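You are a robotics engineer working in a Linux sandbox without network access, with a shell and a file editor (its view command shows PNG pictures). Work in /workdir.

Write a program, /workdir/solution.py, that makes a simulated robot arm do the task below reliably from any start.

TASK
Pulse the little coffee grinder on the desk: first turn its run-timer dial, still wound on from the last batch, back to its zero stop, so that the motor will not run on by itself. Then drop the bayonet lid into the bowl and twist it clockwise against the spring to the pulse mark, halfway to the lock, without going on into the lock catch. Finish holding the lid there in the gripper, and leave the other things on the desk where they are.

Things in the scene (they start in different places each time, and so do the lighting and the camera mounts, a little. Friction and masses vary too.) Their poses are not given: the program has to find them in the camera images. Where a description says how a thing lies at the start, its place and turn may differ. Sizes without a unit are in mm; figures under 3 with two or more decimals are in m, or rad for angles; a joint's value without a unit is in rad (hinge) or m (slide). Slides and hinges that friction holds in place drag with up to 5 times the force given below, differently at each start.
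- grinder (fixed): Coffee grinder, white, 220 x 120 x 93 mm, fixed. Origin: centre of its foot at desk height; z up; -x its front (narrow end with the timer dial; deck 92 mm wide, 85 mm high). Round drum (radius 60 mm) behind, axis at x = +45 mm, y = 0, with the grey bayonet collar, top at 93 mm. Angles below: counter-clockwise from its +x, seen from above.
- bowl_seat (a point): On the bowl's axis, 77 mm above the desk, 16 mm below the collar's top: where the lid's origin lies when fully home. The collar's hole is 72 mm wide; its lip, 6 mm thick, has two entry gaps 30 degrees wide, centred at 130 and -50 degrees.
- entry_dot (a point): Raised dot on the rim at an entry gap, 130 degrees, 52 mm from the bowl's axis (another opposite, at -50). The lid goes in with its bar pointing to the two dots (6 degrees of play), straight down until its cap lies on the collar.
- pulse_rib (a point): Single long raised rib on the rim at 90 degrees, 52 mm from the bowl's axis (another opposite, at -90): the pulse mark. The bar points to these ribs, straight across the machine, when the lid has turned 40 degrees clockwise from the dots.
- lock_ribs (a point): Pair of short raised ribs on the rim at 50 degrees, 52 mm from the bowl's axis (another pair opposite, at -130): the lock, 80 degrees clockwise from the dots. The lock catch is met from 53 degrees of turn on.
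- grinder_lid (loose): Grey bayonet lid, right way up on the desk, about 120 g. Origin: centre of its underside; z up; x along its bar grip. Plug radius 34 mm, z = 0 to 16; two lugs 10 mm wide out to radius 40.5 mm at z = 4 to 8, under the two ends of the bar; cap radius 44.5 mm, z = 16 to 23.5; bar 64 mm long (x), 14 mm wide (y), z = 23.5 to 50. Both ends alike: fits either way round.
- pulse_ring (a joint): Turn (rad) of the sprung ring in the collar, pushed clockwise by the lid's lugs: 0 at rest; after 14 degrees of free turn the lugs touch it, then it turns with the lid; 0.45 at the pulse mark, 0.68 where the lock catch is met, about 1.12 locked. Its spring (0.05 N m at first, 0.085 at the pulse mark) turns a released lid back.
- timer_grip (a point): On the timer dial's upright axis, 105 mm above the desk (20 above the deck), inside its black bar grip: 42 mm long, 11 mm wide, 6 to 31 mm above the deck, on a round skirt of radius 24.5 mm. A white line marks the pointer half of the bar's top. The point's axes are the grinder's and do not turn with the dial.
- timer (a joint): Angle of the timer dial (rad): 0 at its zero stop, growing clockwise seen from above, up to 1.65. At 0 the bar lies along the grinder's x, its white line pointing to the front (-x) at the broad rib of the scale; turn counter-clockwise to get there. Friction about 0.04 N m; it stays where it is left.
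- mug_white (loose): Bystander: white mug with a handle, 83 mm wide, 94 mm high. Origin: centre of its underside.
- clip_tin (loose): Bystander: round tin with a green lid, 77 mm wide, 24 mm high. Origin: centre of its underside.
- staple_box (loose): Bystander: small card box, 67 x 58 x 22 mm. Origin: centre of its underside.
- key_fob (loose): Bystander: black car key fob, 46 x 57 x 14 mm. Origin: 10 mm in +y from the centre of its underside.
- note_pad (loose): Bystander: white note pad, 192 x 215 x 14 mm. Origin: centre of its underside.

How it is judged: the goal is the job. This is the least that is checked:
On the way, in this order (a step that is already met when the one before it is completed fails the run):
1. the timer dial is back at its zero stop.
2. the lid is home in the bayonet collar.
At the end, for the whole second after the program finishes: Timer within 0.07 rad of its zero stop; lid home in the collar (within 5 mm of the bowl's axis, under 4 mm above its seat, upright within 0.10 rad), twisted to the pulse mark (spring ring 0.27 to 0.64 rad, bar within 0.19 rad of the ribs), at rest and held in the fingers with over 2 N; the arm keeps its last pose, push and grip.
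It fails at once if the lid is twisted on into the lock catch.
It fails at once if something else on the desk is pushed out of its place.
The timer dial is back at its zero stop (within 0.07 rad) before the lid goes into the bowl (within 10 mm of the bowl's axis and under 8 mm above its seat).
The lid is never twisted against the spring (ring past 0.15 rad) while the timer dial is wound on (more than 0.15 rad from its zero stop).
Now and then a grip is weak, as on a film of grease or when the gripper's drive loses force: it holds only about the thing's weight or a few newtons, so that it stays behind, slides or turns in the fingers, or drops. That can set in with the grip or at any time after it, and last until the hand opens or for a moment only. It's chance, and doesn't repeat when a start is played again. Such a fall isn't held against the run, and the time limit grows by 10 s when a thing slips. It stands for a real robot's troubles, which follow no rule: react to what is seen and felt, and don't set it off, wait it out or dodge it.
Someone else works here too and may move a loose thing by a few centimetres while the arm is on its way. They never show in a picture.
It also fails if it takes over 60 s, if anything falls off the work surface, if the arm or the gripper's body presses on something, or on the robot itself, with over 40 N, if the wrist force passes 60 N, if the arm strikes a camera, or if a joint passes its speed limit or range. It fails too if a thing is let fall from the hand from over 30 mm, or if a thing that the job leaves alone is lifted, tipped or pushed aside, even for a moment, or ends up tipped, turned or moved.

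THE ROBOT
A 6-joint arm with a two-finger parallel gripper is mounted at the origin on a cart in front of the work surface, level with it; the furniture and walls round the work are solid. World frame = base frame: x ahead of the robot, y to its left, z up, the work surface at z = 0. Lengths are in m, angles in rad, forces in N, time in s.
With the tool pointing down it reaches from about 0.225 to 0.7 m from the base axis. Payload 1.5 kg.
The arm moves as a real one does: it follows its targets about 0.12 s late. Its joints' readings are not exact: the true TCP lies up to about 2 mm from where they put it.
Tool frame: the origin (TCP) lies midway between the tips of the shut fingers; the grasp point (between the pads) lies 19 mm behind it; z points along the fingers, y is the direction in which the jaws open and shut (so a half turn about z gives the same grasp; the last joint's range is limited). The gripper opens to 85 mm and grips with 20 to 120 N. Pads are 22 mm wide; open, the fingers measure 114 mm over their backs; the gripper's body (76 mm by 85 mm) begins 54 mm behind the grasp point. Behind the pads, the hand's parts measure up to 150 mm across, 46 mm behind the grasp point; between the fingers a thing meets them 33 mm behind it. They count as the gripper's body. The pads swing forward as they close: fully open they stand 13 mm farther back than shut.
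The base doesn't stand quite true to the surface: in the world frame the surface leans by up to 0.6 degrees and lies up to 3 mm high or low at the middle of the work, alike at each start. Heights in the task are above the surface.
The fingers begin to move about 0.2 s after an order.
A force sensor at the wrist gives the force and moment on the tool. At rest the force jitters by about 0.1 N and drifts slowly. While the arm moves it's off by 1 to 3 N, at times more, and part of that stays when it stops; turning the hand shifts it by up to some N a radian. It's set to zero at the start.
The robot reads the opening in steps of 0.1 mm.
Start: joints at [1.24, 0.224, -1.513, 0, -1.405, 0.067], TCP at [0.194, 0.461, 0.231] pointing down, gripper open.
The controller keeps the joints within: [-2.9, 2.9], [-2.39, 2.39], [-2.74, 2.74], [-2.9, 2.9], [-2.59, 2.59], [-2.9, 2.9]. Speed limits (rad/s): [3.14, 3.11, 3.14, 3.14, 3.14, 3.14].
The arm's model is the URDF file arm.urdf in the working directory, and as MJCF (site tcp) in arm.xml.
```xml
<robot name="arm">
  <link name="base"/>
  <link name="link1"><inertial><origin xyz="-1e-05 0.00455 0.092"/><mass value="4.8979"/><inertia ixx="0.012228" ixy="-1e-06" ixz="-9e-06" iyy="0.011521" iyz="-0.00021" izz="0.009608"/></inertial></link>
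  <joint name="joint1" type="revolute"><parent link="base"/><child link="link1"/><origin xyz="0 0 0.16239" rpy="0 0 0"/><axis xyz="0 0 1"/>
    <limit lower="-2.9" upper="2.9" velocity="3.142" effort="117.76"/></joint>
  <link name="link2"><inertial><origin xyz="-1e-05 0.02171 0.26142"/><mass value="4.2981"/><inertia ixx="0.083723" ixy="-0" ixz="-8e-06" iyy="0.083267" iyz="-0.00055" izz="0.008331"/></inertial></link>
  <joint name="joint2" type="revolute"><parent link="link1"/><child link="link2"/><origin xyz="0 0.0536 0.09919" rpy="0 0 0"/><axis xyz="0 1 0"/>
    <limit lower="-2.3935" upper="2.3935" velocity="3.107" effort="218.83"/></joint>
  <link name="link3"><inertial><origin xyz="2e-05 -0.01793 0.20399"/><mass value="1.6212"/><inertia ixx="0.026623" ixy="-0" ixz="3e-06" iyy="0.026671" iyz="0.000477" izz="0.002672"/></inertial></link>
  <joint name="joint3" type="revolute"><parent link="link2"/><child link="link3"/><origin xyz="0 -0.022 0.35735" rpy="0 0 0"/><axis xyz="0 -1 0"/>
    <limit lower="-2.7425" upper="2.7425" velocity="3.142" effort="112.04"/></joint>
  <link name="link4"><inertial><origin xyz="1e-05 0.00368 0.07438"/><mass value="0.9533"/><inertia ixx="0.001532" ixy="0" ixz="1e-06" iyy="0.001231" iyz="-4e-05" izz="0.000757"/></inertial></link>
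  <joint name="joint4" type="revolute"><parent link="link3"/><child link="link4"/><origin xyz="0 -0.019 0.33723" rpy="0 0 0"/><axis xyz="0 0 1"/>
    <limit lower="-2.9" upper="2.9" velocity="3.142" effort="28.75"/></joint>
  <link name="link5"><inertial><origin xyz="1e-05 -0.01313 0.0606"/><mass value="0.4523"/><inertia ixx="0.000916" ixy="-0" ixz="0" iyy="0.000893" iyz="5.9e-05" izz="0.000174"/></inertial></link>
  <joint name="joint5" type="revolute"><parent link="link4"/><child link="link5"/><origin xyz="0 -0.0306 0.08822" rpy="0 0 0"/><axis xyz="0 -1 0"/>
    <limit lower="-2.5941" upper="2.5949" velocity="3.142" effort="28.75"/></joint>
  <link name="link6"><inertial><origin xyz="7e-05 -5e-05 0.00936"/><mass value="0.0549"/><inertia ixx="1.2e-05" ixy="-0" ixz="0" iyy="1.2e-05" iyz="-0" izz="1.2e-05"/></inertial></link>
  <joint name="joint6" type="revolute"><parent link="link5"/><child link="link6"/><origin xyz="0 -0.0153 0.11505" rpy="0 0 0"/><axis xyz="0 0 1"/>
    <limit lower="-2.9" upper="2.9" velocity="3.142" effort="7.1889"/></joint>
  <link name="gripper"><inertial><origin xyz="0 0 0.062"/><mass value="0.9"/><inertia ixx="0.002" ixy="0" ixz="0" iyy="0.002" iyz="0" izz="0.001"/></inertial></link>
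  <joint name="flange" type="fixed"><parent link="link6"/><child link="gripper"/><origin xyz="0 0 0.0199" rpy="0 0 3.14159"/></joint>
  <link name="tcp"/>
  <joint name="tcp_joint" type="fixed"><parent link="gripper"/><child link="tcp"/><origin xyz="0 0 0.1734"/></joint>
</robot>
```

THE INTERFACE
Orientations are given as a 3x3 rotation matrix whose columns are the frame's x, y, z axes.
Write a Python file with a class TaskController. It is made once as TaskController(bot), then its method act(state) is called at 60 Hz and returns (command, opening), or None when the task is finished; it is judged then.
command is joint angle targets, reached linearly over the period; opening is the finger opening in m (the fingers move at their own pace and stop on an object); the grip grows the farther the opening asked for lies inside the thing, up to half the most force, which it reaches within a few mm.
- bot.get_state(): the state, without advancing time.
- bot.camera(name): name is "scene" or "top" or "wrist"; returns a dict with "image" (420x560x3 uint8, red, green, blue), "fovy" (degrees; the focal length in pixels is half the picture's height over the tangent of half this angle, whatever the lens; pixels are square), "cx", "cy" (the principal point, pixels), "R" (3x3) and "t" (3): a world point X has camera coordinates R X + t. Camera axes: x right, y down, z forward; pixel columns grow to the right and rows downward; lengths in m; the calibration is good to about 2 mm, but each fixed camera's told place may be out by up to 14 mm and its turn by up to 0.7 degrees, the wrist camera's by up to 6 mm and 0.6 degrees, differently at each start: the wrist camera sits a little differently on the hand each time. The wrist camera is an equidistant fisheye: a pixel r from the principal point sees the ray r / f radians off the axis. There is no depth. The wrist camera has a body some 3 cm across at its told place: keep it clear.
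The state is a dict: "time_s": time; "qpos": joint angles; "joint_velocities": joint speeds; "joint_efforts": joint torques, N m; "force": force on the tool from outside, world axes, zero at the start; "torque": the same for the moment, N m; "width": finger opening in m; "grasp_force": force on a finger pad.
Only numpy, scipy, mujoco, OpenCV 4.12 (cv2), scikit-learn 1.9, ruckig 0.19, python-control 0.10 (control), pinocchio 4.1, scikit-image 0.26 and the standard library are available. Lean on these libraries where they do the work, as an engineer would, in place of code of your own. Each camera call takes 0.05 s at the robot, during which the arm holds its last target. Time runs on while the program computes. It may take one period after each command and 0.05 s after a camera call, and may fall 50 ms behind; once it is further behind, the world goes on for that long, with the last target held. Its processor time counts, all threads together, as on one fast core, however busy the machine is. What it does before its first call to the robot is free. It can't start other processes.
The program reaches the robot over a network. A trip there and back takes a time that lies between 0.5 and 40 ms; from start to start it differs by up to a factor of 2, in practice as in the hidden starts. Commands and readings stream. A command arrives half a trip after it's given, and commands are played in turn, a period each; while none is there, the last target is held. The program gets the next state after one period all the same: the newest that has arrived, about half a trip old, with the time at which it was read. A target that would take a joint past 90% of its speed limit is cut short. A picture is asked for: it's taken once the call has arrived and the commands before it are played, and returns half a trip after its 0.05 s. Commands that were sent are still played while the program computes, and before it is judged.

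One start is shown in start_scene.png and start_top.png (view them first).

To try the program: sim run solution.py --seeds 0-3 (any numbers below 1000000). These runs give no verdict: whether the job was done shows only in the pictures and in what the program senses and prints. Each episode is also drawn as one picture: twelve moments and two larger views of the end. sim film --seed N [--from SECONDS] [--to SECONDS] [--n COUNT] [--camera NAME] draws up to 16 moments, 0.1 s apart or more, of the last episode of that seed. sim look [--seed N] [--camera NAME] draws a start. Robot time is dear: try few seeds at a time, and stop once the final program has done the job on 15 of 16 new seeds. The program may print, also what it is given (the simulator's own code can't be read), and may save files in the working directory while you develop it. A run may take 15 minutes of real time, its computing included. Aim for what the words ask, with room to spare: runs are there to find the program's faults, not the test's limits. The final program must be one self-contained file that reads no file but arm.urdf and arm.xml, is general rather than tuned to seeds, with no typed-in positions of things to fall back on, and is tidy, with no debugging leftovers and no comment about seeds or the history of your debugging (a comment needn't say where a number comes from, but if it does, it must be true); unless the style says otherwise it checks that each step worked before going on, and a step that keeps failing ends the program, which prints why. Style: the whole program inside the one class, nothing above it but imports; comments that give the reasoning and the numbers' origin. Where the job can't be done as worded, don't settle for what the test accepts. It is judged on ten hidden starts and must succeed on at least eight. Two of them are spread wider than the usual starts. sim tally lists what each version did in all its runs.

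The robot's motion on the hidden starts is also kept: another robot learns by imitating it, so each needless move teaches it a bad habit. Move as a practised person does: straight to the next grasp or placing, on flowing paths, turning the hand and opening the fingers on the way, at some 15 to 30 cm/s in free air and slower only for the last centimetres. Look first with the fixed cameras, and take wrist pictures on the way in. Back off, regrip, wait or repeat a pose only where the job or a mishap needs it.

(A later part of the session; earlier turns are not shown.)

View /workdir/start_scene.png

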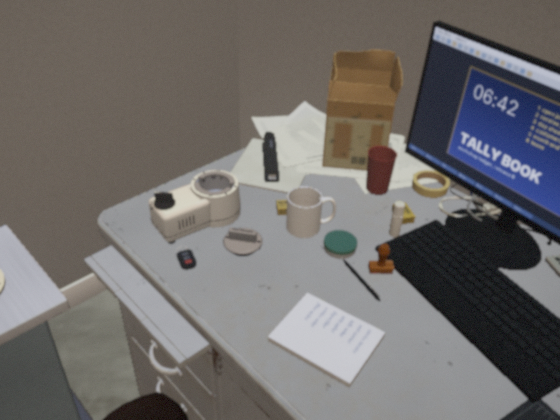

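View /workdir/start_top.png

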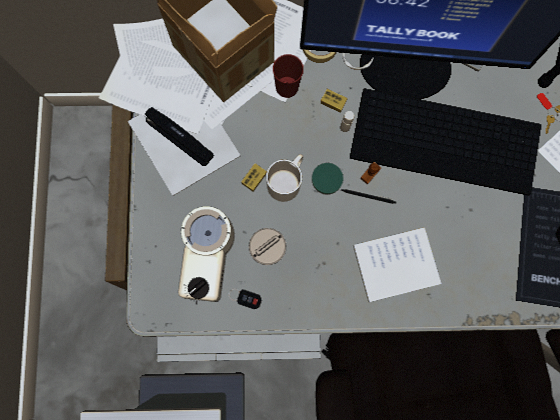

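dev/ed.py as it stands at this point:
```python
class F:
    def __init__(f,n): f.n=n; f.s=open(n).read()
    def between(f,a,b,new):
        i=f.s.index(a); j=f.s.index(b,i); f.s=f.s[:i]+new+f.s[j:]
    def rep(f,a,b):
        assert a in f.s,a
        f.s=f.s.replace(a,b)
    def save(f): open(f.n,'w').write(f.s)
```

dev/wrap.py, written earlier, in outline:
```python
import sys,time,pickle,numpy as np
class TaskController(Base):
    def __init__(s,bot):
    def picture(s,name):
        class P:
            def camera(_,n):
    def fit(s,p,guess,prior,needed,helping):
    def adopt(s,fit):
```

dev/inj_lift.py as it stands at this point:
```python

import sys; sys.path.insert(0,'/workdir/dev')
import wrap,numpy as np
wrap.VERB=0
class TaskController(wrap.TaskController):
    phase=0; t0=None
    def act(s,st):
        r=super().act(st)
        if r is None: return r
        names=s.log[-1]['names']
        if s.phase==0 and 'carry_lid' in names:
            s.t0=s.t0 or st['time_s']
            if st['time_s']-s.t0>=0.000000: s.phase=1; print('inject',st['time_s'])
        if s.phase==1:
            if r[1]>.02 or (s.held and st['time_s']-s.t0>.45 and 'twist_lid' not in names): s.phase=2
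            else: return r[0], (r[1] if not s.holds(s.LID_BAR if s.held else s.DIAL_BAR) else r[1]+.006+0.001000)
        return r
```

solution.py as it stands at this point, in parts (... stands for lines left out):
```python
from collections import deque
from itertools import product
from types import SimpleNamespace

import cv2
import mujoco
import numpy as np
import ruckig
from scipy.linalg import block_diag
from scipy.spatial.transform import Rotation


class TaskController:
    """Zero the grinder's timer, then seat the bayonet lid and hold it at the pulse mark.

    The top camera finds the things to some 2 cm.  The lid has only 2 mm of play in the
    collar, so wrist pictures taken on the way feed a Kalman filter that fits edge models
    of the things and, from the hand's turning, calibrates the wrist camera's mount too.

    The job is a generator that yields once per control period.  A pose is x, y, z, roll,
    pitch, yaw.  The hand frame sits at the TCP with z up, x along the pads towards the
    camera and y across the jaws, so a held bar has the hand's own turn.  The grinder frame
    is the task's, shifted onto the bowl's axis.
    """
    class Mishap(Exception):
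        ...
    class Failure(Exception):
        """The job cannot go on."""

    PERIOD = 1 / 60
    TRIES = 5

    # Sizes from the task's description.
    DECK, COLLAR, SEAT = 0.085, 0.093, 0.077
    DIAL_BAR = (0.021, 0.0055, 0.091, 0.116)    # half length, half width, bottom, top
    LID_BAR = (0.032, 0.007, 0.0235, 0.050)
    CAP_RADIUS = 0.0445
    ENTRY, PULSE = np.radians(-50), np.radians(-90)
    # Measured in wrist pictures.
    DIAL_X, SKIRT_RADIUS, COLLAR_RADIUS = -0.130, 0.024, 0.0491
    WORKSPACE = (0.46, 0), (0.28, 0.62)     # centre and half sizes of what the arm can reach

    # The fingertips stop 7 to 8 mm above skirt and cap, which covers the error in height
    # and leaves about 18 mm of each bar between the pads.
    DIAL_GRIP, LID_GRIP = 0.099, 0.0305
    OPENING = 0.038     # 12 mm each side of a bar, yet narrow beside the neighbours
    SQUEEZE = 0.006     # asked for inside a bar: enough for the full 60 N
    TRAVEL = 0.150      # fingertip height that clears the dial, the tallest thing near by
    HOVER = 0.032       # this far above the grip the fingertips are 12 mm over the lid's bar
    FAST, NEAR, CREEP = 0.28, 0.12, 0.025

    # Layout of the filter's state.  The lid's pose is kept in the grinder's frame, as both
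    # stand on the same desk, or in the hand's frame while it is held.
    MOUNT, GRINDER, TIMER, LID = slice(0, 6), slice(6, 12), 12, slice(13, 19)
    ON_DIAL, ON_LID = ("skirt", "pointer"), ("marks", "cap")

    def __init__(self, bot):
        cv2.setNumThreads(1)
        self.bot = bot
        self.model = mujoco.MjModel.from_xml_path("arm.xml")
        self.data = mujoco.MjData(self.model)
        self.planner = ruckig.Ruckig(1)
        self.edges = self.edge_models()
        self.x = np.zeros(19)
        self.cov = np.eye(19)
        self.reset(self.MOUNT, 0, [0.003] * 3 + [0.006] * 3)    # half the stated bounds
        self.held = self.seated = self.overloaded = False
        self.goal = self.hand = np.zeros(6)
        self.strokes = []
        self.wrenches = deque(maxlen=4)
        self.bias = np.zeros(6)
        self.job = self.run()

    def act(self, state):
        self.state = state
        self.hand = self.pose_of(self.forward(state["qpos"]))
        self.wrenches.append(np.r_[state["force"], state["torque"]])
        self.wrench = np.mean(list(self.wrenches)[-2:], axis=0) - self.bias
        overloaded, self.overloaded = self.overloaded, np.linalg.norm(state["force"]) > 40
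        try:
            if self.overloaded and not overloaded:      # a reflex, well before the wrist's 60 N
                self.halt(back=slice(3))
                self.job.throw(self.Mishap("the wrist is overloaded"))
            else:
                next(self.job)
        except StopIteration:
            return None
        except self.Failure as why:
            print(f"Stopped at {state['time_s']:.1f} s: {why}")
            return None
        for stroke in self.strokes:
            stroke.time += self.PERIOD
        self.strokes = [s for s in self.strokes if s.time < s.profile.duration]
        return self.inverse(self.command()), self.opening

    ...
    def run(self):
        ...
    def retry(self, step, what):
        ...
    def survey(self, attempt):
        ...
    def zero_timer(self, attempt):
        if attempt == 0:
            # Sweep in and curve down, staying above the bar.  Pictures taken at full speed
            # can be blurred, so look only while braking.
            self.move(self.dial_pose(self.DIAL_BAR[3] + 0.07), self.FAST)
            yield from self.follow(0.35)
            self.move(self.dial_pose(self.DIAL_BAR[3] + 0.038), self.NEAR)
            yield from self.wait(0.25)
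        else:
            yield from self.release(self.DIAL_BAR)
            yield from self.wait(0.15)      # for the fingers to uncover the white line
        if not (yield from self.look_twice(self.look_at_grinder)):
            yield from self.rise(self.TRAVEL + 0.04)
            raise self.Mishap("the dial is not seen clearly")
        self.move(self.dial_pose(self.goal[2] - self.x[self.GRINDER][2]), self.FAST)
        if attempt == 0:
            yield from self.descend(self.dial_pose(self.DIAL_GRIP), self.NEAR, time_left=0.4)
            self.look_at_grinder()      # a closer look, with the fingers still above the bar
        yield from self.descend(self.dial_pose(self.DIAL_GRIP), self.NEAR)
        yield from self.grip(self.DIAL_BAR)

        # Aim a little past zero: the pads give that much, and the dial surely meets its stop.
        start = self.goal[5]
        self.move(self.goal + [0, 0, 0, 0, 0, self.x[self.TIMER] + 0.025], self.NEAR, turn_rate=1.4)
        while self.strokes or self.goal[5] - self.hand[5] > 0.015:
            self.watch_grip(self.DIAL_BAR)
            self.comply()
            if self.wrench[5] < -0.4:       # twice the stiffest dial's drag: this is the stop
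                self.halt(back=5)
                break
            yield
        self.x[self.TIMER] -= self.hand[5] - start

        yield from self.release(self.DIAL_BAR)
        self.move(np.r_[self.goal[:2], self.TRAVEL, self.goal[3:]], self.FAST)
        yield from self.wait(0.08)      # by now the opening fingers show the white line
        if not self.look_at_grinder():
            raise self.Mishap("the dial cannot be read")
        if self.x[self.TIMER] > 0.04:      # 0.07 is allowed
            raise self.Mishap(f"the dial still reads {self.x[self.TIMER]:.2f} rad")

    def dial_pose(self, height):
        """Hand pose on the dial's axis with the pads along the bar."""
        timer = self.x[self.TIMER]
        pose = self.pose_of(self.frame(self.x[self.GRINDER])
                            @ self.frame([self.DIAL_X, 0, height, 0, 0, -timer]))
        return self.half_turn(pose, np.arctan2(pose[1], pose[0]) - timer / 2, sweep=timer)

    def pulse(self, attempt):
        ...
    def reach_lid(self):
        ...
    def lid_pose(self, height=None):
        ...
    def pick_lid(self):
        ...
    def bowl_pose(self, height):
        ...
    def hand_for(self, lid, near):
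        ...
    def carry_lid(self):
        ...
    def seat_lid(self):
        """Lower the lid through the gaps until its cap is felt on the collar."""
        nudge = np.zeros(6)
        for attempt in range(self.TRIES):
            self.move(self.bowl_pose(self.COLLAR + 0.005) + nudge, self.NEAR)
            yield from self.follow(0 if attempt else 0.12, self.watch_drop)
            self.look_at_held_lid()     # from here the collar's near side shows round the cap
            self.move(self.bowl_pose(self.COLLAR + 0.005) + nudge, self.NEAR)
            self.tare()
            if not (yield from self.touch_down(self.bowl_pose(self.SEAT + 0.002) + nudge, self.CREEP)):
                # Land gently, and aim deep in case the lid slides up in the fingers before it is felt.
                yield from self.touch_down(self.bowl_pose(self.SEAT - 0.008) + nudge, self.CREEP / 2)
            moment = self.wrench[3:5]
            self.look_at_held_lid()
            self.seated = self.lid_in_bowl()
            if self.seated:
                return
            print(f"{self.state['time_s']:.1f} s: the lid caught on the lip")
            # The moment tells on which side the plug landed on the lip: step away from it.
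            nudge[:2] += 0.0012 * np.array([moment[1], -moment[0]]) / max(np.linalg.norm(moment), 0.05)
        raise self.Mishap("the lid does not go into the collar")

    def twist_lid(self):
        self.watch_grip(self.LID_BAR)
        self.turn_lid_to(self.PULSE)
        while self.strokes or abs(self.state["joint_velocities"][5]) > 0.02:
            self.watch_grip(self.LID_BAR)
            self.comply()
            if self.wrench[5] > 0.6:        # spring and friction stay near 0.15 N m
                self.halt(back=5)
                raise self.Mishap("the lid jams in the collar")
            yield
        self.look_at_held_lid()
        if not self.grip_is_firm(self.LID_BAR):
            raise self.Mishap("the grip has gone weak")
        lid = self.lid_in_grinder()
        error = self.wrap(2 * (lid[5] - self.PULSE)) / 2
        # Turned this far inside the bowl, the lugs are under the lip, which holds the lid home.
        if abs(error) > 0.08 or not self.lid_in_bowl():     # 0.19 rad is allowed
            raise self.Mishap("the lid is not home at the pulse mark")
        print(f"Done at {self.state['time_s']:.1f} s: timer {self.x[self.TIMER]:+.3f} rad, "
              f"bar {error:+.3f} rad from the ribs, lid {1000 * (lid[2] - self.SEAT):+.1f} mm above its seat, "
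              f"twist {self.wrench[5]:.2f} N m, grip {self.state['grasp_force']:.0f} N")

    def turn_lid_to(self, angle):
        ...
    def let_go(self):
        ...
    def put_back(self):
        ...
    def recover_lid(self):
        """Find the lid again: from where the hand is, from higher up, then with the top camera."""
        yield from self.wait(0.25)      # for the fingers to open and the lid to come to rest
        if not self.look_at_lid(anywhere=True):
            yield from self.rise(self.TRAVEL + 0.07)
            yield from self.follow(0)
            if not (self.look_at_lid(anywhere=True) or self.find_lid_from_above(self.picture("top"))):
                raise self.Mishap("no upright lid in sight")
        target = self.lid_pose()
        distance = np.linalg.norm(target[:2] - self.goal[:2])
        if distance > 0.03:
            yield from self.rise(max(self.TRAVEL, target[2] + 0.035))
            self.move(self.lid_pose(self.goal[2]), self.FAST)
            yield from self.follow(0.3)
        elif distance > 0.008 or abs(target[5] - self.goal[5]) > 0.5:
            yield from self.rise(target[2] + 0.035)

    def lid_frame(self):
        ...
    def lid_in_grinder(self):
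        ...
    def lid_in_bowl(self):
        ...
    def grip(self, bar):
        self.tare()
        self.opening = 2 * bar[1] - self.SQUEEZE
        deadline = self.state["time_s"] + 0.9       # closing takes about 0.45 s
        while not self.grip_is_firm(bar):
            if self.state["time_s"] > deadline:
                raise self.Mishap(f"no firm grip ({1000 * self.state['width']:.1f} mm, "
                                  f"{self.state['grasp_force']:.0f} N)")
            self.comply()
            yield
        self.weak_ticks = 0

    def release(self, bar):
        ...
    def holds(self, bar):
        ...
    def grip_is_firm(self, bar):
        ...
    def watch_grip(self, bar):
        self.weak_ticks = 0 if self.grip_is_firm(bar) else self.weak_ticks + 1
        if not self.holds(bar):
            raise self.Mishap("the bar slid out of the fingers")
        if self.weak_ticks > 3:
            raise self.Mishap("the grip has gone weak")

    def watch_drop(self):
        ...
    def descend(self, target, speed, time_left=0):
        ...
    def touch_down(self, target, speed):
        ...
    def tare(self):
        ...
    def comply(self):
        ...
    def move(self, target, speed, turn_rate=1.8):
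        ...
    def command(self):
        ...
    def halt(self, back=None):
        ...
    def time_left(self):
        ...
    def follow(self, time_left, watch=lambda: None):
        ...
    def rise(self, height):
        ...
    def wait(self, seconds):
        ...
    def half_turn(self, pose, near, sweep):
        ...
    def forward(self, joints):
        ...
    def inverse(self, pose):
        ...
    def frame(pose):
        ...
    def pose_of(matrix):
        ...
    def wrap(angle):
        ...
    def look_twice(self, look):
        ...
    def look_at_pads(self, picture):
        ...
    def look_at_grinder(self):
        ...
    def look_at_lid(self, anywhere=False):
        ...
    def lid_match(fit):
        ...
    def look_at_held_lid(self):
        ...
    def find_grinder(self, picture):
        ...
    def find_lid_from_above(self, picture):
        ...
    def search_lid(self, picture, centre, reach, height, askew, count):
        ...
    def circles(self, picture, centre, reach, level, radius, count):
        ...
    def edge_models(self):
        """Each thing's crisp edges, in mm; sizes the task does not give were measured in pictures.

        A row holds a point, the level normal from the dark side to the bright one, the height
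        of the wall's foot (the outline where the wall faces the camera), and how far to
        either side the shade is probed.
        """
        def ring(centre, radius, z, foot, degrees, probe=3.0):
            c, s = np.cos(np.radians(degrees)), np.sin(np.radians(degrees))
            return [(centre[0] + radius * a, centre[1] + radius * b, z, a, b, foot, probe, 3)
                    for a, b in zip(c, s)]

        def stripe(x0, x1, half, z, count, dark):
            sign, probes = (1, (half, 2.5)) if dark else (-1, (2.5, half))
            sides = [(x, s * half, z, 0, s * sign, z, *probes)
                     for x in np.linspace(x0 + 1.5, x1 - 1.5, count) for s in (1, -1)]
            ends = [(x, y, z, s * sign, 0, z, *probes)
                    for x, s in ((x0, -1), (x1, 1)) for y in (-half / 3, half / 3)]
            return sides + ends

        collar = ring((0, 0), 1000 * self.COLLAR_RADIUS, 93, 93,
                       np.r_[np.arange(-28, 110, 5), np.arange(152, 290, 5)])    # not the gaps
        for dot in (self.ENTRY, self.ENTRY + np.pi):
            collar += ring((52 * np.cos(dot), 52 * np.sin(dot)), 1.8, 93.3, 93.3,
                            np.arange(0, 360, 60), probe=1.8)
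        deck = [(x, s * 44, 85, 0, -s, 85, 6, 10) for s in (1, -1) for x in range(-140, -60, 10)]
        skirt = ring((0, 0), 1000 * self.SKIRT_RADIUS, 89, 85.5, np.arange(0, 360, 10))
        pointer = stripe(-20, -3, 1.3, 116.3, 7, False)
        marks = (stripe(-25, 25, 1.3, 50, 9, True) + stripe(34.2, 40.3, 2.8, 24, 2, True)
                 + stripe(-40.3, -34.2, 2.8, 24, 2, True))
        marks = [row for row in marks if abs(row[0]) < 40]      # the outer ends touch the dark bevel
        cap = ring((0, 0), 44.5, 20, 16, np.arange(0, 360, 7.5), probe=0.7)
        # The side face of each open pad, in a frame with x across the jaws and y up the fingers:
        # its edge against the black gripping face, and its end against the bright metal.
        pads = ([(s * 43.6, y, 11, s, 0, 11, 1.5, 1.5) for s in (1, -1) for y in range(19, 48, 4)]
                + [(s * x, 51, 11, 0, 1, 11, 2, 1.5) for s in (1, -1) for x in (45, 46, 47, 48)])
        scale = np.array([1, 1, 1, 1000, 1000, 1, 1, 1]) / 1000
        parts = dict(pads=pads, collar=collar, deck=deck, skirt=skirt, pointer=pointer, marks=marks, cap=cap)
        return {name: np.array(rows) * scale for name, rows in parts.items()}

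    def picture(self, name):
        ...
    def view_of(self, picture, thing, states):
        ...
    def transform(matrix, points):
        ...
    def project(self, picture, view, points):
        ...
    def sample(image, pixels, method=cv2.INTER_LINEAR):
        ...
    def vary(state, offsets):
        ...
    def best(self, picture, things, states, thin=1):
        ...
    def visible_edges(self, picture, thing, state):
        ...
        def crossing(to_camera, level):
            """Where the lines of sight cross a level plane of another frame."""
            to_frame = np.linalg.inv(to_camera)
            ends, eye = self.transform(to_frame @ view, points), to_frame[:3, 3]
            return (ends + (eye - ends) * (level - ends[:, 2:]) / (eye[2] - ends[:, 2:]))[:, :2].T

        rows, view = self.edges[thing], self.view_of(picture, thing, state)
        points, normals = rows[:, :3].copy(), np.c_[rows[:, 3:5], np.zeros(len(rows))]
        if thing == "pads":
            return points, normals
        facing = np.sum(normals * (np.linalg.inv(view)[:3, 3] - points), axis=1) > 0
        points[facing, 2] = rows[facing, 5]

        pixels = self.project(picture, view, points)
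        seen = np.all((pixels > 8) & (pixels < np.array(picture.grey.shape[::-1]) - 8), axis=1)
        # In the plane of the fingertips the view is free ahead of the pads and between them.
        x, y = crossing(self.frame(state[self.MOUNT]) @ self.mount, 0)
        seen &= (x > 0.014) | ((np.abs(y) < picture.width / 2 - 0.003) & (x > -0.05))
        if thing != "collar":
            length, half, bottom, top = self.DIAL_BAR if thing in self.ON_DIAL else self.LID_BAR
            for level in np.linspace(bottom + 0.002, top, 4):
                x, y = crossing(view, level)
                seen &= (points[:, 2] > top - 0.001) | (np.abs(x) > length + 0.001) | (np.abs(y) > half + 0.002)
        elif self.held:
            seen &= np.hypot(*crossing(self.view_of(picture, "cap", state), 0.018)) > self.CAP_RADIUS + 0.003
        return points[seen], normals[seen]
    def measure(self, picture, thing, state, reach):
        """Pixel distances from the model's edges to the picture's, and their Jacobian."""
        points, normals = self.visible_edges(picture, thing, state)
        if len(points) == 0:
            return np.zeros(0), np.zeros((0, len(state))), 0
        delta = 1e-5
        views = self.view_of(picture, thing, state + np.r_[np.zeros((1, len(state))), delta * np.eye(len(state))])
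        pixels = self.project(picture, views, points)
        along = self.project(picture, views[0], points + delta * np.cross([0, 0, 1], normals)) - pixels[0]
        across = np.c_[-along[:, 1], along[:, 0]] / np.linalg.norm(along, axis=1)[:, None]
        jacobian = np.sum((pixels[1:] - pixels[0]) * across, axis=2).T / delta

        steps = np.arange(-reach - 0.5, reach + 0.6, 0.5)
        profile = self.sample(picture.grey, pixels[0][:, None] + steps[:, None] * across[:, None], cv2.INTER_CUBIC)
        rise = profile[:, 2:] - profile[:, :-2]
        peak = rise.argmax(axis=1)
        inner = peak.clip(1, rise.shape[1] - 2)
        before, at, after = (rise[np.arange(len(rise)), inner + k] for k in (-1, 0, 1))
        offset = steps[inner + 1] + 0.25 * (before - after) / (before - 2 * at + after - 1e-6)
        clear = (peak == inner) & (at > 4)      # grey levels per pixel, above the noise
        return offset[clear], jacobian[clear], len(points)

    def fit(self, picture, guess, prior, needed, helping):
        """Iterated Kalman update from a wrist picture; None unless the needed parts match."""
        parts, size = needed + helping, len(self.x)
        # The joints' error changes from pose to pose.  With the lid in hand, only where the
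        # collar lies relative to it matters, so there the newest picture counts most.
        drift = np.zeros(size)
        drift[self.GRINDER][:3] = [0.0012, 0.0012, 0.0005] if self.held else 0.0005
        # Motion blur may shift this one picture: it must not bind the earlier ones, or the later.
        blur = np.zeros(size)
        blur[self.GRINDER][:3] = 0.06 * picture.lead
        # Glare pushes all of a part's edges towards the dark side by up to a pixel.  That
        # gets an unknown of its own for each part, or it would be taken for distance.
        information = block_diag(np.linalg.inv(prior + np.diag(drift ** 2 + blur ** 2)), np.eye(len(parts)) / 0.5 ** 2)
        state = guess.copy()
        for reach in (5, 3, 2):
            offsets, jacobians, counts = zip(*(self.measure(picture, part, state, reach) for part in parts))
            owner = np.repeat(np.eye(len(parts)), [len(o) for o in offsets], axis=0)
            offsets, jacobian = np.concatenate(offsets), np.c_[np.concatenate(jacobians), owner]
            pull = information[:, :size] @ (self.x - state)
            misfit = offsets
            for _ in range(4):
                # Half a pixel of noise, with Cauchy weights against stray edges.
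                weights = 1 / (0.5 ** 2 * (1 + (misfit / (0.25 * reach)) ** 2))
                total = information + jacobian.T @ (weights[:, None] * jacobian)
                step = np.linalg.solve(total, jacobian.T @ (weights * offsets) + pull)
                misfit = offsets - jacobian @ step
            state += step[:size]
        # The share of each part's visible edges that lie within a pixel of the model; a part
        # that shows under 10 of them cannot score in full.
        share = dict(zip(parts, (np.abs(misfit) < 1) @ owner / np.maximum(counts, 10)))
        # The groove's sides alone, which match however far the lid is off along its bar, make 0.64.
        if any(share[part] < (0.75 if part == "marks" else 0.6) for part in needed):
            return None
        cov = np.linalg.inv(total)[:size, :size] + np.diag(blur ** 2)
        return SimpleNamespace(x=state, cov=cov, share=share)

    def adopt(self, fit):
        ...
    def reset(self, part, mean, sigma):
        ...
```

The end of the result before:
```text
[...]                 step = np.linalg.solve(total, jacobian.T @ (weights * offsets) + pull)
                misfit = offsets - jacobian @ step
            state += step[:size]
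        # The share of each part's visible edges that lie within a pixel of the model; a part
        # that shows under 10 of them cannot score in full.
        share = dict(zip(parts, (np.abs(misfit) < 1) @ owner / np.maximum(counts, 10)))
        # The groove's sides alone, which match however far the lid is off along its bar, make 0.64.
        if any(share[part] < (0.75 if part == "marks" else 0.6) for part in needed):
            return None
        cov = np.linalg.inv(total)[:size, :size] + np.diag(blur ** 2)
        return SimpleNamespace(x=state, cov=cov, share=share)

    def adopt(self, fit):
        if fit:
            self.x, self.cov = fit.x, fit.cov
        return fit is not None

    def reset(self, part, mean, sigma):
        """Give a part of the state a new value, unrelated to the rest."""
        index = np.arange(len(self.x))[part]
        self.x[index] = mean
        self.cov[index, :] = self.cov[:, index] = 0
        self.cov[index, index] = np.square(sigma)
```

```bash
cd /workdir; cat > dev/edit11.py <<'E'
from ed import F
f=F('solution.py'); rep=f.rep
rep('import product','import chain, product')
rep('''    of the things and, from the hand's turning, calibrates the wrist camera's mount too.''','''    of the things and calibrates the wrist camera's mount along with them.''')
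rep('DECK, COLLAR, SEAT = 0.085, 0.093, 0.077','COLLAR, SEAT = 0.093, 0.077')
rep('''    # Measured in wrist pictures.
    DIAL_X, SKIRT_RADIUS, COLLAR_RADIUS = -0.130, 0.024, 0.0491
    WORKSPACE = (0.46, 0), (0.28, 0.62)     # centre and half sizes of what the arm can reach
''','''    WORKSPACE = (0.46, 0), (0.28, 0.62)     # centre and half sizes of a box over the arm's reach
    # Measured in wrist pictures: the dial's axis from the bowl's, and two outlines as they show.
    DIAL_X, SKIRT_RADIUS, COLLAR_RADIUS = -0.130, 0.024, 0.0491
''')
rep('0.28, 0.12, 0.025\n','0.28, 0.12, 0.025       # m/s: free air, last centimetres, into contact\n')
rep('self.cov = np.eye(19)','self.cov = np.eye(19)       # next to nothing is known yet')
rep('''        self.goal = self.hand = np.zeros(6)
''','''        self.weak_ticks = 0
        self.goal = self.hand = self.source = np.zeros(6)
''')
rep('''        self.wrenches.append(''','''        bearing = np.arctan2(self.hand[1], self.hand[0])
        self.hand[5] = bearing + self.wrap(self.hand[5] - bearing)      # as the last joint is wound
        self.wrenches.append(''')
rep('while self.strokes or self.goal[5] - self.hand[5] > 0.015:','for _ in chain(self.follow(0), self.wait(0.15)):')
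rep('while self.strokes or abs(self.state["joint_velocities"][5]) > 0.02:','for _ in chain(self.follow(0), self.wait(0.3)):     # until the lagging arm is at rest')
rep('self.dial_pose(self.goal[2] - self.x[self.GRINDER][2])','self.dial_pose(self.goal[2])')
rep('self.dial_pose(self.DIAL_GRIP)','self.dial_pose()')
rep('''    def dial_pose(self, height):
        """Hand pose on the dial's axis with the pads along the bar."""''','''    def dial_pose(self, height=None):
        """Hand pose that grips the dial's bar, or that stands over it at a given height."""''')
rep('''[self.DIAL_X, 0, height, 0, 0, -timer]))
''','''[self.DIAL_X, 0, self.DIAL_GRIP, 0, 0, -timer]))
        if height is not None:
            pose[2] = height
''')
rep('if self.x[self.TIMER] > 0.04:      #','if self.x[self.TIMER] > 0.04:       #')
rep('''            moment = self.wrench[3:5]
''','''            # The moment about the lid's underside, which is 0.2 m below the wrist's flange.
            moment = self.wrench[3:] - np.cross([0, 0, -0.204], self.wrench[:3])
''')
rep('np.linalg.norm(moment), 0.05','np.linalg.norm(moment[:2]), 0.05')
rep('''# spring and friction stay near 0.15 N m''','''# spring and friction together stay under 0.3 N m''')
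rep('''                raise self.Mishap("no upright lid in sight")''','''                # The hand hides what lies behind it: turn it a quarter for the next look.
                wound = self.goal[5] - np.arctan2(self.goal[1], self.goal[0])
                self.move(self.goal - [0, 0, 0, 0, 0, np.copysign(np.pi / 2, wound)], self.FAST)
                yield from self.follow(0)
                raise self.Mishap("no upright lid in sight")''')
rep('''                       np.r_[np.arange(-28''','''                      np.r_[np.arange(-28''')
rep('''                            np.arange(0, 360, 60)''','''                           np.arange(0, 360, 60)''')
rep('''        information = block_diag(np.linalg.inv(prior + np.diag(drift ** 2 + blur ** 2)), np.eye(len(parts)) / 0.5 ** 2)
''','''        information = block_diag(np.linalg.inv(prior + np.diag(drift ** 2 + blur ** 2)),
                                 np.eye(len(parts)) / 0.5 ** 2)
''')
rep('''        views = self.view_of(picture, thing, state + np.r_[np.zeros((1, len(state))), delta * np.eye(len(state))])
''','''        views = self.view_of(picture, thing, np.vstack([state, state + delta * np.eye(len(state))]))
''')
rep('''        profile = self.sample(picture.grey, pixels[0][:, None] + steps[:, None] * across[:, None], cv2.INTER_CUBIC)
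''','''        lines = pixels[0][:, None] + steps[:, None] * across[:, None]
        profile = self.sample(picture.grey, lines, cv2.INTER_CUBIC)
''')
rep('''                seen &= (points[:, 2] > top - 0.001) | (np.abs(x) > length + 0.001) | (np.abs(y) > half + 0.002)
        elif self.held:
            seen &= np.hypot(*crossing(self.view_of(picture, "cap", state), 0.018)) > self.CAP_RADIUS + 0.003
''','''                beside = (np.abs(x) > length + 0.001) | (np.abs(y) > half + 0.002)
                seen &= beside | (points[:, 2] > top - 0.001)
        elif self.held:
            x, y = crossing(self.view_of(picture, "cap", state), 0.018)
            seen &= np.hypot(x, y) > self.CAP_RADIUS + 0.003
''')
rep('''        marks = (stripe(-25''','''        # The dark groove along the lid's bar, and the dark square on the cap at each end of it.
        marks = (stripe(-25''')
f.save()
E
PYTHONPATH=dev python dev/edit11.py; sed -n '312,665p' solution.py; awk 'length>115' solution.py
cat > dev/inj_lip.py <<'E'
import sys; sys.path.insert(0,'/workdir/dev')
import wrap,numpy as np
class TaskController(wrap.TaskController):
    def bowl_pose(s,h): return super().bowl_pose(h)+[.0025,-.0025,0,0,0,0]
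    def look_at_held_lid(s):
        print('   w',s.wrench.round(2),(s.lid_in_grinder()[:3]*1e3).round(1)); return super().look_at_held_lid()
E
sim run dev/inj_lip.py --seeds 22 | cut -c1-200
```

```text
        print(f"Done at {self.state['time_s']:.1f} s: timer {self.x[self.TIMER]:+.3f} rad, "
              f"bar {error:+.3f} rad from the ribs, lid {1000 * (lid[2] - self.SEAT):+.1f} mm above its seat, "
              f"twist {self.wrench[5]:.2f} N m, grip {self.state['grasp_force']:.0f} N")

    def turn_lid_to(self, angle):
        """Turn the lid in the bowl about its own axis, which a slip may have taken off the hand's."""
        turn = self.wrap(2 * (angle - self.lid_in_grinder()[5])) / 2
        lid = self.frame(self.goal) @ self.frame(self.x[self.LID]) @ self.frame([0, 0, 0, 0, 0, turn])
        self.move(self.hand_for(lid, self.goal[5]), self.NEAR, turn_rate=0.9)

    # ------------------------------------------------------------------ mishaps

    def let_go(self):
        """Open the hand for a fresh grip, having first set down a lid that is still in it."""
        if not self.held:
            return
        if self.holds(self.LID_BAR) and (self.seated or self.lid_in_bowl()):
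            # Its lugs may be under the lip, so never lift it: go back with the spring, to
            # just short of the 14 degrees at which the lugs meet the ring.
            rest = self.ENTRY - np.radians(12)
            if self.wrap(2 * (rest - self.lid_in_grinder()[5])) > 0:
                self.turn_lid_to(rest)
                yield from self.follow(0, self.comply)
        elif self.holds(self.LID_BAR):
            yield from self.put_back()
        self.reset(self.LID, self.lid_in_grinder(), 0.05)
        self.held = False
        yield from self.release(self.LID_BAR)

    def put_back(self):
        """Set the lid down where it was picked up; it may hang lower in the fingers by now."""
        try:
            if np.linalg.norm(self.goal[:2] - self.source[:2]) > 0.01:
                yield from self.rise(self.TRAVEL + self.LID_GRIP)
                self.move(np.r_[self.source[:2], self.goal[2], self.source[3:]], self.FAST)
                yield from self.follow(0.3, self.watch_drop)
            if self.goal[2] > self.source[2] + 0.025:
                self.move(self.source + [0, 0, 0.025, 0, 0, 0], self.FAST)
                yield from self.follow(0, self.watch_drop)
            if self.goal[2] > self.source[2] + 0.001:
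                self.tare()
                yield from self.touch_down(self.source, self.CREEP)
        except self.Mishap:
            self.halt(back=2)       # it is out of the hand: do not come down on it with shut fingers

    def recover_lid(self):
        """Find the lid again: from where the hand is, from higher up, then with the top camera."""
        yield from self.wait(0.25)      # for the fingers to open and the lid to come to rest
        if not self.look_at_lid(anywhere=True):
            yield from self.rise(self.TRAVEL + 0.07)
            yield from self.follow(0)
            if not (self.look_at_lid(anywhere=True) or self.find_lid_from_above(self.picture("top"))):
                # The hand hides what lies behind it: turn it a quarter for the next look.
                wound = self.goal[5] - np.arctan2(self.goal[1], self.goal[0])
                self.move(self.goal - [0, 0, 0, 0, 0, np.copysign(np.pi / 2, wound)], self.FAST)
                yield from self.follow(0)
                raise self.Mishap("no upright lid in sight")
        target = self.lid_pose()
        distance = np.linalg.norm(target[:2] - self.goal[:2])
        if distance > 0.03:
            yield from self.rise(max(self.TRAVEL, target[2] + 0.035))
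            self.move(self.lid_pose(self.goal[2]), self.FAST)
            yield from self.follow(0.3)
        elif distance > 0.008 or abs(target[5] - self.goal[5]) > 0.5:
            yield from self.rise(target[2] + 0.035)

    def lid_frame(self):
        carrier = self.hand if self.held else self.x[self.GRINDER]
        return self.frame(carrier) @ self.frame(self.x[self.LID])

    def lid_in_grinder(self):
        return self.pose_of(np.linalg.inv(self.frame(self.x[self.GRINDER])) @ self.lid_frame())

    def lid_in_bowl(self):
        """A lid whose lugs or plug rest on the lip stands 12 mm or more above its seat."""
        lid = self.lid_in_grinder()
        return np.linalg.norm(lid[:2]) < 0.008 and lid[2] < self.SEAT + 0.006

    # ------------------------------------------------------------------ touch

    def grip(self, bar):
        self.tare()
        self.opening = 2 * bar[1] - self.SQUEEZE
        deadline = self.state["time_s"] + 0.9       # closing takes about 0.45 s
        while not self.grip_is_firm(bar):
            if self.state["time_s"] > deadline:
                raise self.Mishap(f"no firm grip ({1000 * self.state['width']:.1f} mm, "
                                  f"{self.state['grasp_force']:.0f} N)")
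            self.comply()
            yield
        self.weak_ticks = 0

    def release(self, bar):
        self.opening = self.OPENING
        deadline = self.state["time_s"] + 1.5
        while self.state["width"] < 2 * bar[1] + 0.006 or self.state["grasp_force"] > 5:
            if self.state["time_s"] > deadline:
                raise self.Failure("the fingers do not open")
            yield

    def holds(self, bar):
        """Squeezed pads read 1.5 mm under the bar's width; empty ones close the whole squeeze."""
        return self.state["width"] > 2 * bar[1] - 0.004

    def grip_is_firm(self, bar):
        """A bar that turns in the fingers prises them apart, by 2 mm for every 5 degrees."""
        return (self.holds(bar) and self.state["width"] < 2 * bar[1] + 0.001
                and self.state["grasp_force"] > 20)

    def watch_grip(self, bar):
        self.weak_ticks = 0 if self.grip_is_firm(bar) else self.weak_ticks + 1
        if not self.holds(bar):
            raise self.Mishap("the bar slid out of the fingers")
        if self.weak_ticks > 3:
            raise self.Mishap("the grip has gone weak")

    def watch_drop(self):
        """Once under way, the bowl is the nearest place to rest a weakly held lid, so go on."""
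        if not self.holds(self.LID_BAR):
            raise self.Mishap("the lid dropped")

    def descend(self, target, speed, time_left=0):
        """Lower the open fingers, and back off if they meet anything."""
        self.tare()
        self.move(target, speed)
        while self.time_left() > time_left:
            if np.linalg.norm(self.wrench[:3]) > 12:    # well over the sensor's error in motion
                self.halt(back=2)
                yield from self.rise(self.goal[2] + 0.03)
                raise self.Mishap("the fingers touched something")
            yield

    def touch_down(self, target, speed):
        """Lower the held lid slowly; returns whether it came to bear on something."""
        self.move(target, speed)
        while self.strokes:
            if self.wrench[2] > 6:
                self.halt(back=2)
                return True
            self.watch_drop()
            self.comply()
            yield
        return False

    def tare(self):
        self.bias = np.mean(self.wrenches, axis=0)
        self.wrench = np.zeros(6)

    def comply(self):
        """Give way sideways, so that a small error in an axis does not load the wrist.

        The 3 N dead band covers the sensor's own error.  The hand yields about 5 N/mm, so
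        0.5 mm/s per N stays stable with the arm's lag.
        """
        excess = self.wrench[:2] - np.clip(self.wrench[:2], -3, 3)
        self.goal[:2] += np.clip(0.0005 * excess, -0.012, 0.012) * self.PERIOD

    # ------------------------------------------------------------------ motion

    def move(self, target, speed, turn_rate=1.8):
        """Add a straight, jerk-limited stroke.  Strokes overlap, which rounds the corners."""
        step = target - self.goal
        length, angle = np.linalg.norm(step[:3]) + 1e-5, np.abs(step[3:]).max() + 1e-5
        limits = ruckig.InputParameter(1)
        limits.target_position = [1.0]
        limits.max_velocity = [min(speed / length, turn_rate / angle)]
        limits.max_acceleration = [min(0.9 / length, 6 / angle)]
        limits.max_jerk = [8 * limits.max_acceleration[0]]
        profile = ruckig.Trajectory(1)
        self.planner.calculate(limits, profile)
        self.strokes.append(SimpleNamespace(step=step, profile=profile, time=0.0))
        self.goal = np.array(target)

    def command(self):
        return self.goal - sum(s.step * (1 - s.profile.at_time(s.time)[0][0]) for s in self.strokes)

    def halt(self, back=None):
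        """Stop here.  Along the axis of a contact, take back the target's lead over the arm too."""
        self.goal = self.command()
        self.strokes = []
        if back is not None:
            self.goal[back] = self.hand[back]

    def time_left(self):
        return max((s.profile.duration - s.time for s in self.strokes), default=0)

    def follow(self, time_left, watch=lambda: None):
        """Go on until the strokes have only so long to run."""
        while self.time_left() > time_left:
            watch()
            yield

    def rise(self, height):
        if height > self.goal[2]:
            self.move(np.r_[self.goal[:2], height, self.goal[3:]], self.FAST)
            yield from self.follow(0.15)

    def wait(self, seconds):
        for _ in range(round(seconds / self.PERIOD)):
            yield

    def half_turn(self, pose, near, sweep):
        """The way round for a grip that is nearest a yaw and leaves the last joint room to sweep."""
        bearing = np.arctan2(pose[1], pose[0])
        turns = [k for k in range(-3, 4)
                 if max(abs(pose[5] + k * np.pi + s - bearing) for s in (0, sweep)) < 2.7]
        k = min(turns, key=lambda k: abs(pose[5] + k * np.pi - near))
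        return np.r_[pose[:3], pose[3:5] * (-1.0) ** k, pose[5] + k * np.pi]

    def forward(self, joints):
        self.data.qpos[:] = joints
        mujoco.mj_kinematics(self.model, self.data)
        hand = np.eye(4)
        hand[:3, :3] = self.data.site("tcp").xmat.reshape(3, 3) * [1, -1, -1]
        hand[:3, 3] = self.data.site("tcp").xpos
        return hand

    def inverse(self, pose):
        """Damped Newton steps from the last command, kept well inside the joints' speed limits."""
        target, joints, jac = self.frame(pose), self.joints.copy(), np.zeros((6, 6))
        for _ in range(2):
            hand = self.forward(joints)
            mujoco.mj_comPos(self.model, self.data)
            mujoco.mj_jacSite(self.model, self.data, jac[:3], jac[3:], self.model.site("tcp").id)
            error = np.r_[target[:3, 3] - hand[:3, 3],
                          Rotation.from_matrix(target[:3, :3] @ hand[:3, :3].T).as_rotvec()]
            joints += np.linalg.solve(jac.T @ jac + 1e-5 * np.eye(6), jac.T @ error)
        step = joints - self.joints
        step /= max(1, np.abs(step).max() / (2.6 * self.PERIOD))
        self.joints = np.clip(self.joints + step, *(0.98 * self.model.jnt_range.T))
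        return self.joints

    @staticmethod
    def frame(pose):
        pose = np.asarray(pose, float)
        matrix = np.zeros(pose.shape[:-1] + (4, 4))
        matrix[..., :3, :3] = Rotation.from_euler("xyz", pose[..., 3:]).as_matrix()
        matrix[..., :3, 3] = pose[..., :3]
        matrix[..., 3, 3] = 1
        return matrix

    @staticmethod
    def pose_of(matrix):
        return np.r_[matrix[:3, 3], Rotation.from_matrix(matrix[:3, :3]).as_euler("xyz")]

    @staticmethod
    def wrap(angle):
        return (angle + np.pi) % (2 * np.pi) - np.pi

    # ------------------------------------------------------------------ finding things

    def look_twice(self, look):
        """If a picture taken on the move is of no use, take another once the hand has slowed."""
        if look():
            return True
        yield from self.wait(0.2)
        return look()

    def look_at_pads(self, picture):
        """The open pads show where the camera really sits.  Later pictures refine or replace this."""
        grid = np.arange(-0.008, 0.0081, 0.001)
        guess, _ = self.best(picture, ["pads"], self.vary(self.x, {0: grid, 1: grid, 2: grid[::2]}))
        self.adopt(self.fit(picture, guess, self.cov, ["pads"], []))

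    def look_at_grinder(self):
        """Update the grinder's pose and the timer's angle from a wrist picture."""
        picture = self.picture("wrist")
        gx, gy = self.GRINDER.start, self.GRINDER.start + 1
        grids = [np.arange(-0.008, 0.009, 0.002)]
        if self.cov[gx, gx] > 0.01 ** 2:        # so far only the top camera has seen it
            grids.insert(0, np.arange(-0.044, 0.045, 0.004))
        guess = self.x
        for grid in grids:
            guess, _ = self.best(picture, ["collar", "skirt"], self.vary(guess, {gx: grid, gy: grid}), 2)
        angles = np.arange(-0.2, 1.8, 0.04) - guess[self.TIMER]
        guess, _ = self.best(picture, ["pointer"], self.vary(guess, {self.TIMER: angles}))
        self.reset(self.TIMER, self.x[self.TIMER], 0.5)
        return self.adopt(self.fit(picture, guess, self.cov, ["skirt", "pointer"], ["collar"]))

    def look_at_lid(self, anywhere=False):
        """Find the loose lid afresh in a wrist picture; after a mishap it may lie on the grinder."""
        picture = self.picture("wrist")
        if self.seated:
            heights, reach = [self.SEAT], 0.02
        elif anywhere:      # on the desk, in the bowl, leaning on something, on the collar or deck
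            heights, reach = [0, self.SEAT, 0.01, self.COLLAR - 0.005], 0.16
        else:
            heights, reach = [self.x[self.LID][2]], 0.08
        before, centre, fits = (self.x, self.cov), self.lid_frame()[:2, 3], []
        for height in heights:
            askew = min(abs(height), abs(height - self.SEAT)) > 0.002
            guess, score = self.search_lid(picture, centre, reach, height, askew, 3)
            if score > 0.45:
                self.x, self.cov = guess, self.cov.copy()
                play = [0.01, 0.15, 0.15] if askew else [0.0003, 0.003, 0.003]
                self.reset(self.LID, guess[self.LID], [0.01, 0.01, *play, 0.2])
                fits.append(self.fit(picture, guess, self.cov, ["marks"], ["cap"]))
                self.x, self.cov = before
        return self.adopt(max(filter(None, fits), key=self.lid_match, default=None))

    @staticmethod
    def lid_match(fit):
        return fit.share["marks"] + fit.share["cap"]

    def look_at_held_lid(self):
        """See the lid in the fingers and the collar beyond it; returns how far the lid has slid."""
        picture = self.picture("wrist")
        lx, ly, lz = self.LID.start + np.arange(3)
        before = self.x[[lx, lz]]
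        fit = self.fit(picture, self.x, self.cov, ["marks"], ["cap", "collar"])
        if not fit or fit.share["marks"] < 0.95:
            # Between the pads it can slide and swing.  A slide along the line of sight shows
            # little, so fit from several depths, and believe it only if it is clearly better.
            loose = self.cov.copy()
            loose[self.LID, self.LID] += np.diag(np.square([0.005, 0.001, 0.008, 0.01, 0.03, 0.02]))
            to_beat = self.lid_match(fit) + 0.2 if fit else 1.3
            for depth in np.arange(-0.046, -0.021, 0.004):
                guess, _ = self.best(picture, ["marks"], self.vary(self.x, {
                    lx: np.arange(-0.008, 0.0081, 0.001), ly: [0, -0.001, 0.001], lz: [depth - self.x[lz]]}))
                slid = self.fit(picture, guess, loose, ["marks"], ["cap", "collar"])
                if slid and self.lid_match(slid) > to_beat:
                    fit, to_beat = slid, self.lid_match(slid)
        if not self.adopt(fit):
            raise self.Mishap("the lid is not seen square in the fingers")
        return np.linalg.norm(self.x[[lx, lz]] - before)

    def find_grinder(self, picture):
        """Pair the likely bowls with the likely dials that lie at the right distance."""
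        gx, gy, yaw = self.GRINDER.start, self.GRINDER.start + 1, self.GRINDER.start + 5
        bowls = self.circles(picture, *self.WORKSPACE, self.COLLAR, self.COLLAR_RADIUS, 4)
        dials = self.circles(picture, *self.WORKSPACE, self.DIAL_BAR[2], self.SKIRT_RADIUS, 4)
        grid = np.arange(-0.003, 0.0031, 0.0015)
        found = [(self.x, 0)]
        for bowl, dial in product(bowls, dials):
            length = np.linalg.norm(bowl - dial)
            if abs(length + self.DIAL_X) < 0.015:
                axis = (bowl - dial) / length
                guess = np.zeros_like(self.x)
                guess[[gx, gy, yaw]] = *(dial - self.DIAL_X * axis), np.arctan2(axis[1], axis[0])
                states = self.vary(guess, {gx: grid, gy: grid, yaw: np.arange(-0.06, 0.061, 0.015)})
                # Turn about the dial, which is the more exactly found of the two.
                bearing = states[:, yaw]
                states[:, [gx, gy]] += self.DIAL_X * (axis - np.c_[np.cos(bearing), np.sin(bearing)])
                found.append(self.best(picture, ["collar", "skirt", "deck"], states, 2))
        guess, score = max(found, key=lambda f: f[1])
        guess, _ = self.best(picture, ["pointer"], self.vary(guess, {self.TIMER: np.arange(0, 1.7, 0.04)}))
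        # The camera's place is good to some 2 cm; the desk to 3 mm and 0.6 degrees.
        self.reset(self.GRINDER, guess[self.GRINDER], [0.02, 0.02, 0.0025, 0.007, 0.007, 0.04])
        self.reset(self.TIMER, guess[self.TIMER], 0.2)
        return score > 0.5

    def find_lid_from_above(self, picture):
        guess, score = self.search_lid(picture, *self.WORKSPACE, 0, False, 5)
        if score > 0.6:
seed 22: ran (17.13 s, 0.07 s of it while the program computed)
  peaks (forces smoothed over 0.04 s; joint_speed as a share of its limit): {'wrist_N': 12.58, 'joint_speed': 0.44}
  printed:
    /workdir/data/run_1799220603188071386.pkl
       w [-0.09  0.51 -1.79 -0.   -0.01  0.  ] [-39.1 190.8  30.6]
       w [ 0.14 -0.69 -0.53 -0.03 -0.02  0.02] [ -2.   31.4 116.8]
       w [ 0.07  0.62 -1.28  0.02  0.03  0.02] [  1.6   0.  108.9]
       w [-2.89  3.72  6.86  0.68  0.48 -0.  ] [ 1.9 -2.2 91.7]
      seat 1.8 -2.4 91.6 -0.0 0.1 -50.0 F -2.9 3.7 6.9
    11.7 s: the lid caught on the lip
       w [-0.35  0.8  -0.73  0.25  0.07 -0.01] [ 0.8 -1.4 89.2]
      seat 0.8 -1.4 89.2 -0.0 0.3 -50.0 F -0.3 0.8 -0.7
       w [-1.99  1.44  6.46  0.14  0.3   0.  ] [ 2.2 -2.5 91.8]
      seat 2.2 -2.4 91.5 0.1 -0.3 -50.0 F -2.0 1.4 6.5
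    12.7 s: the lid caught on the lip
       w [ 0.27 -1.77  0.02 -0.41 -0.14  0.  ] [-0.3 -0.6 91.3]
      seat -0.3 -0.6 91.2 -0.0 0.2 -50.1 F 0.3 -1.8 0.0
       w [-0.34  2.31  8.88  0.36  0.03  0.01] [ 0.6 -1.3 77.6]
      seat 0.5 -1.4 77.8 0.0 -0.0 -50.0 F -0.3 2.3 8.9
       w [-0.11  2.72  8.69  0.46  0.13  0.18] [ 0.7 -1.4 77.8]
      seat 0.0 -1.6 77.7 -0.0 -0.0 -89.9 F -0.1 2.7 8.7
    Done at 15.8 s: timer -0.003 rad, bar +0.002 rad from the ribs, lid +0.7 mm above its seat, twist 0.18 N m, grip 62 N
seed 22 drawn, picture: /workdir/pics/film_27_22.png
1 run
```

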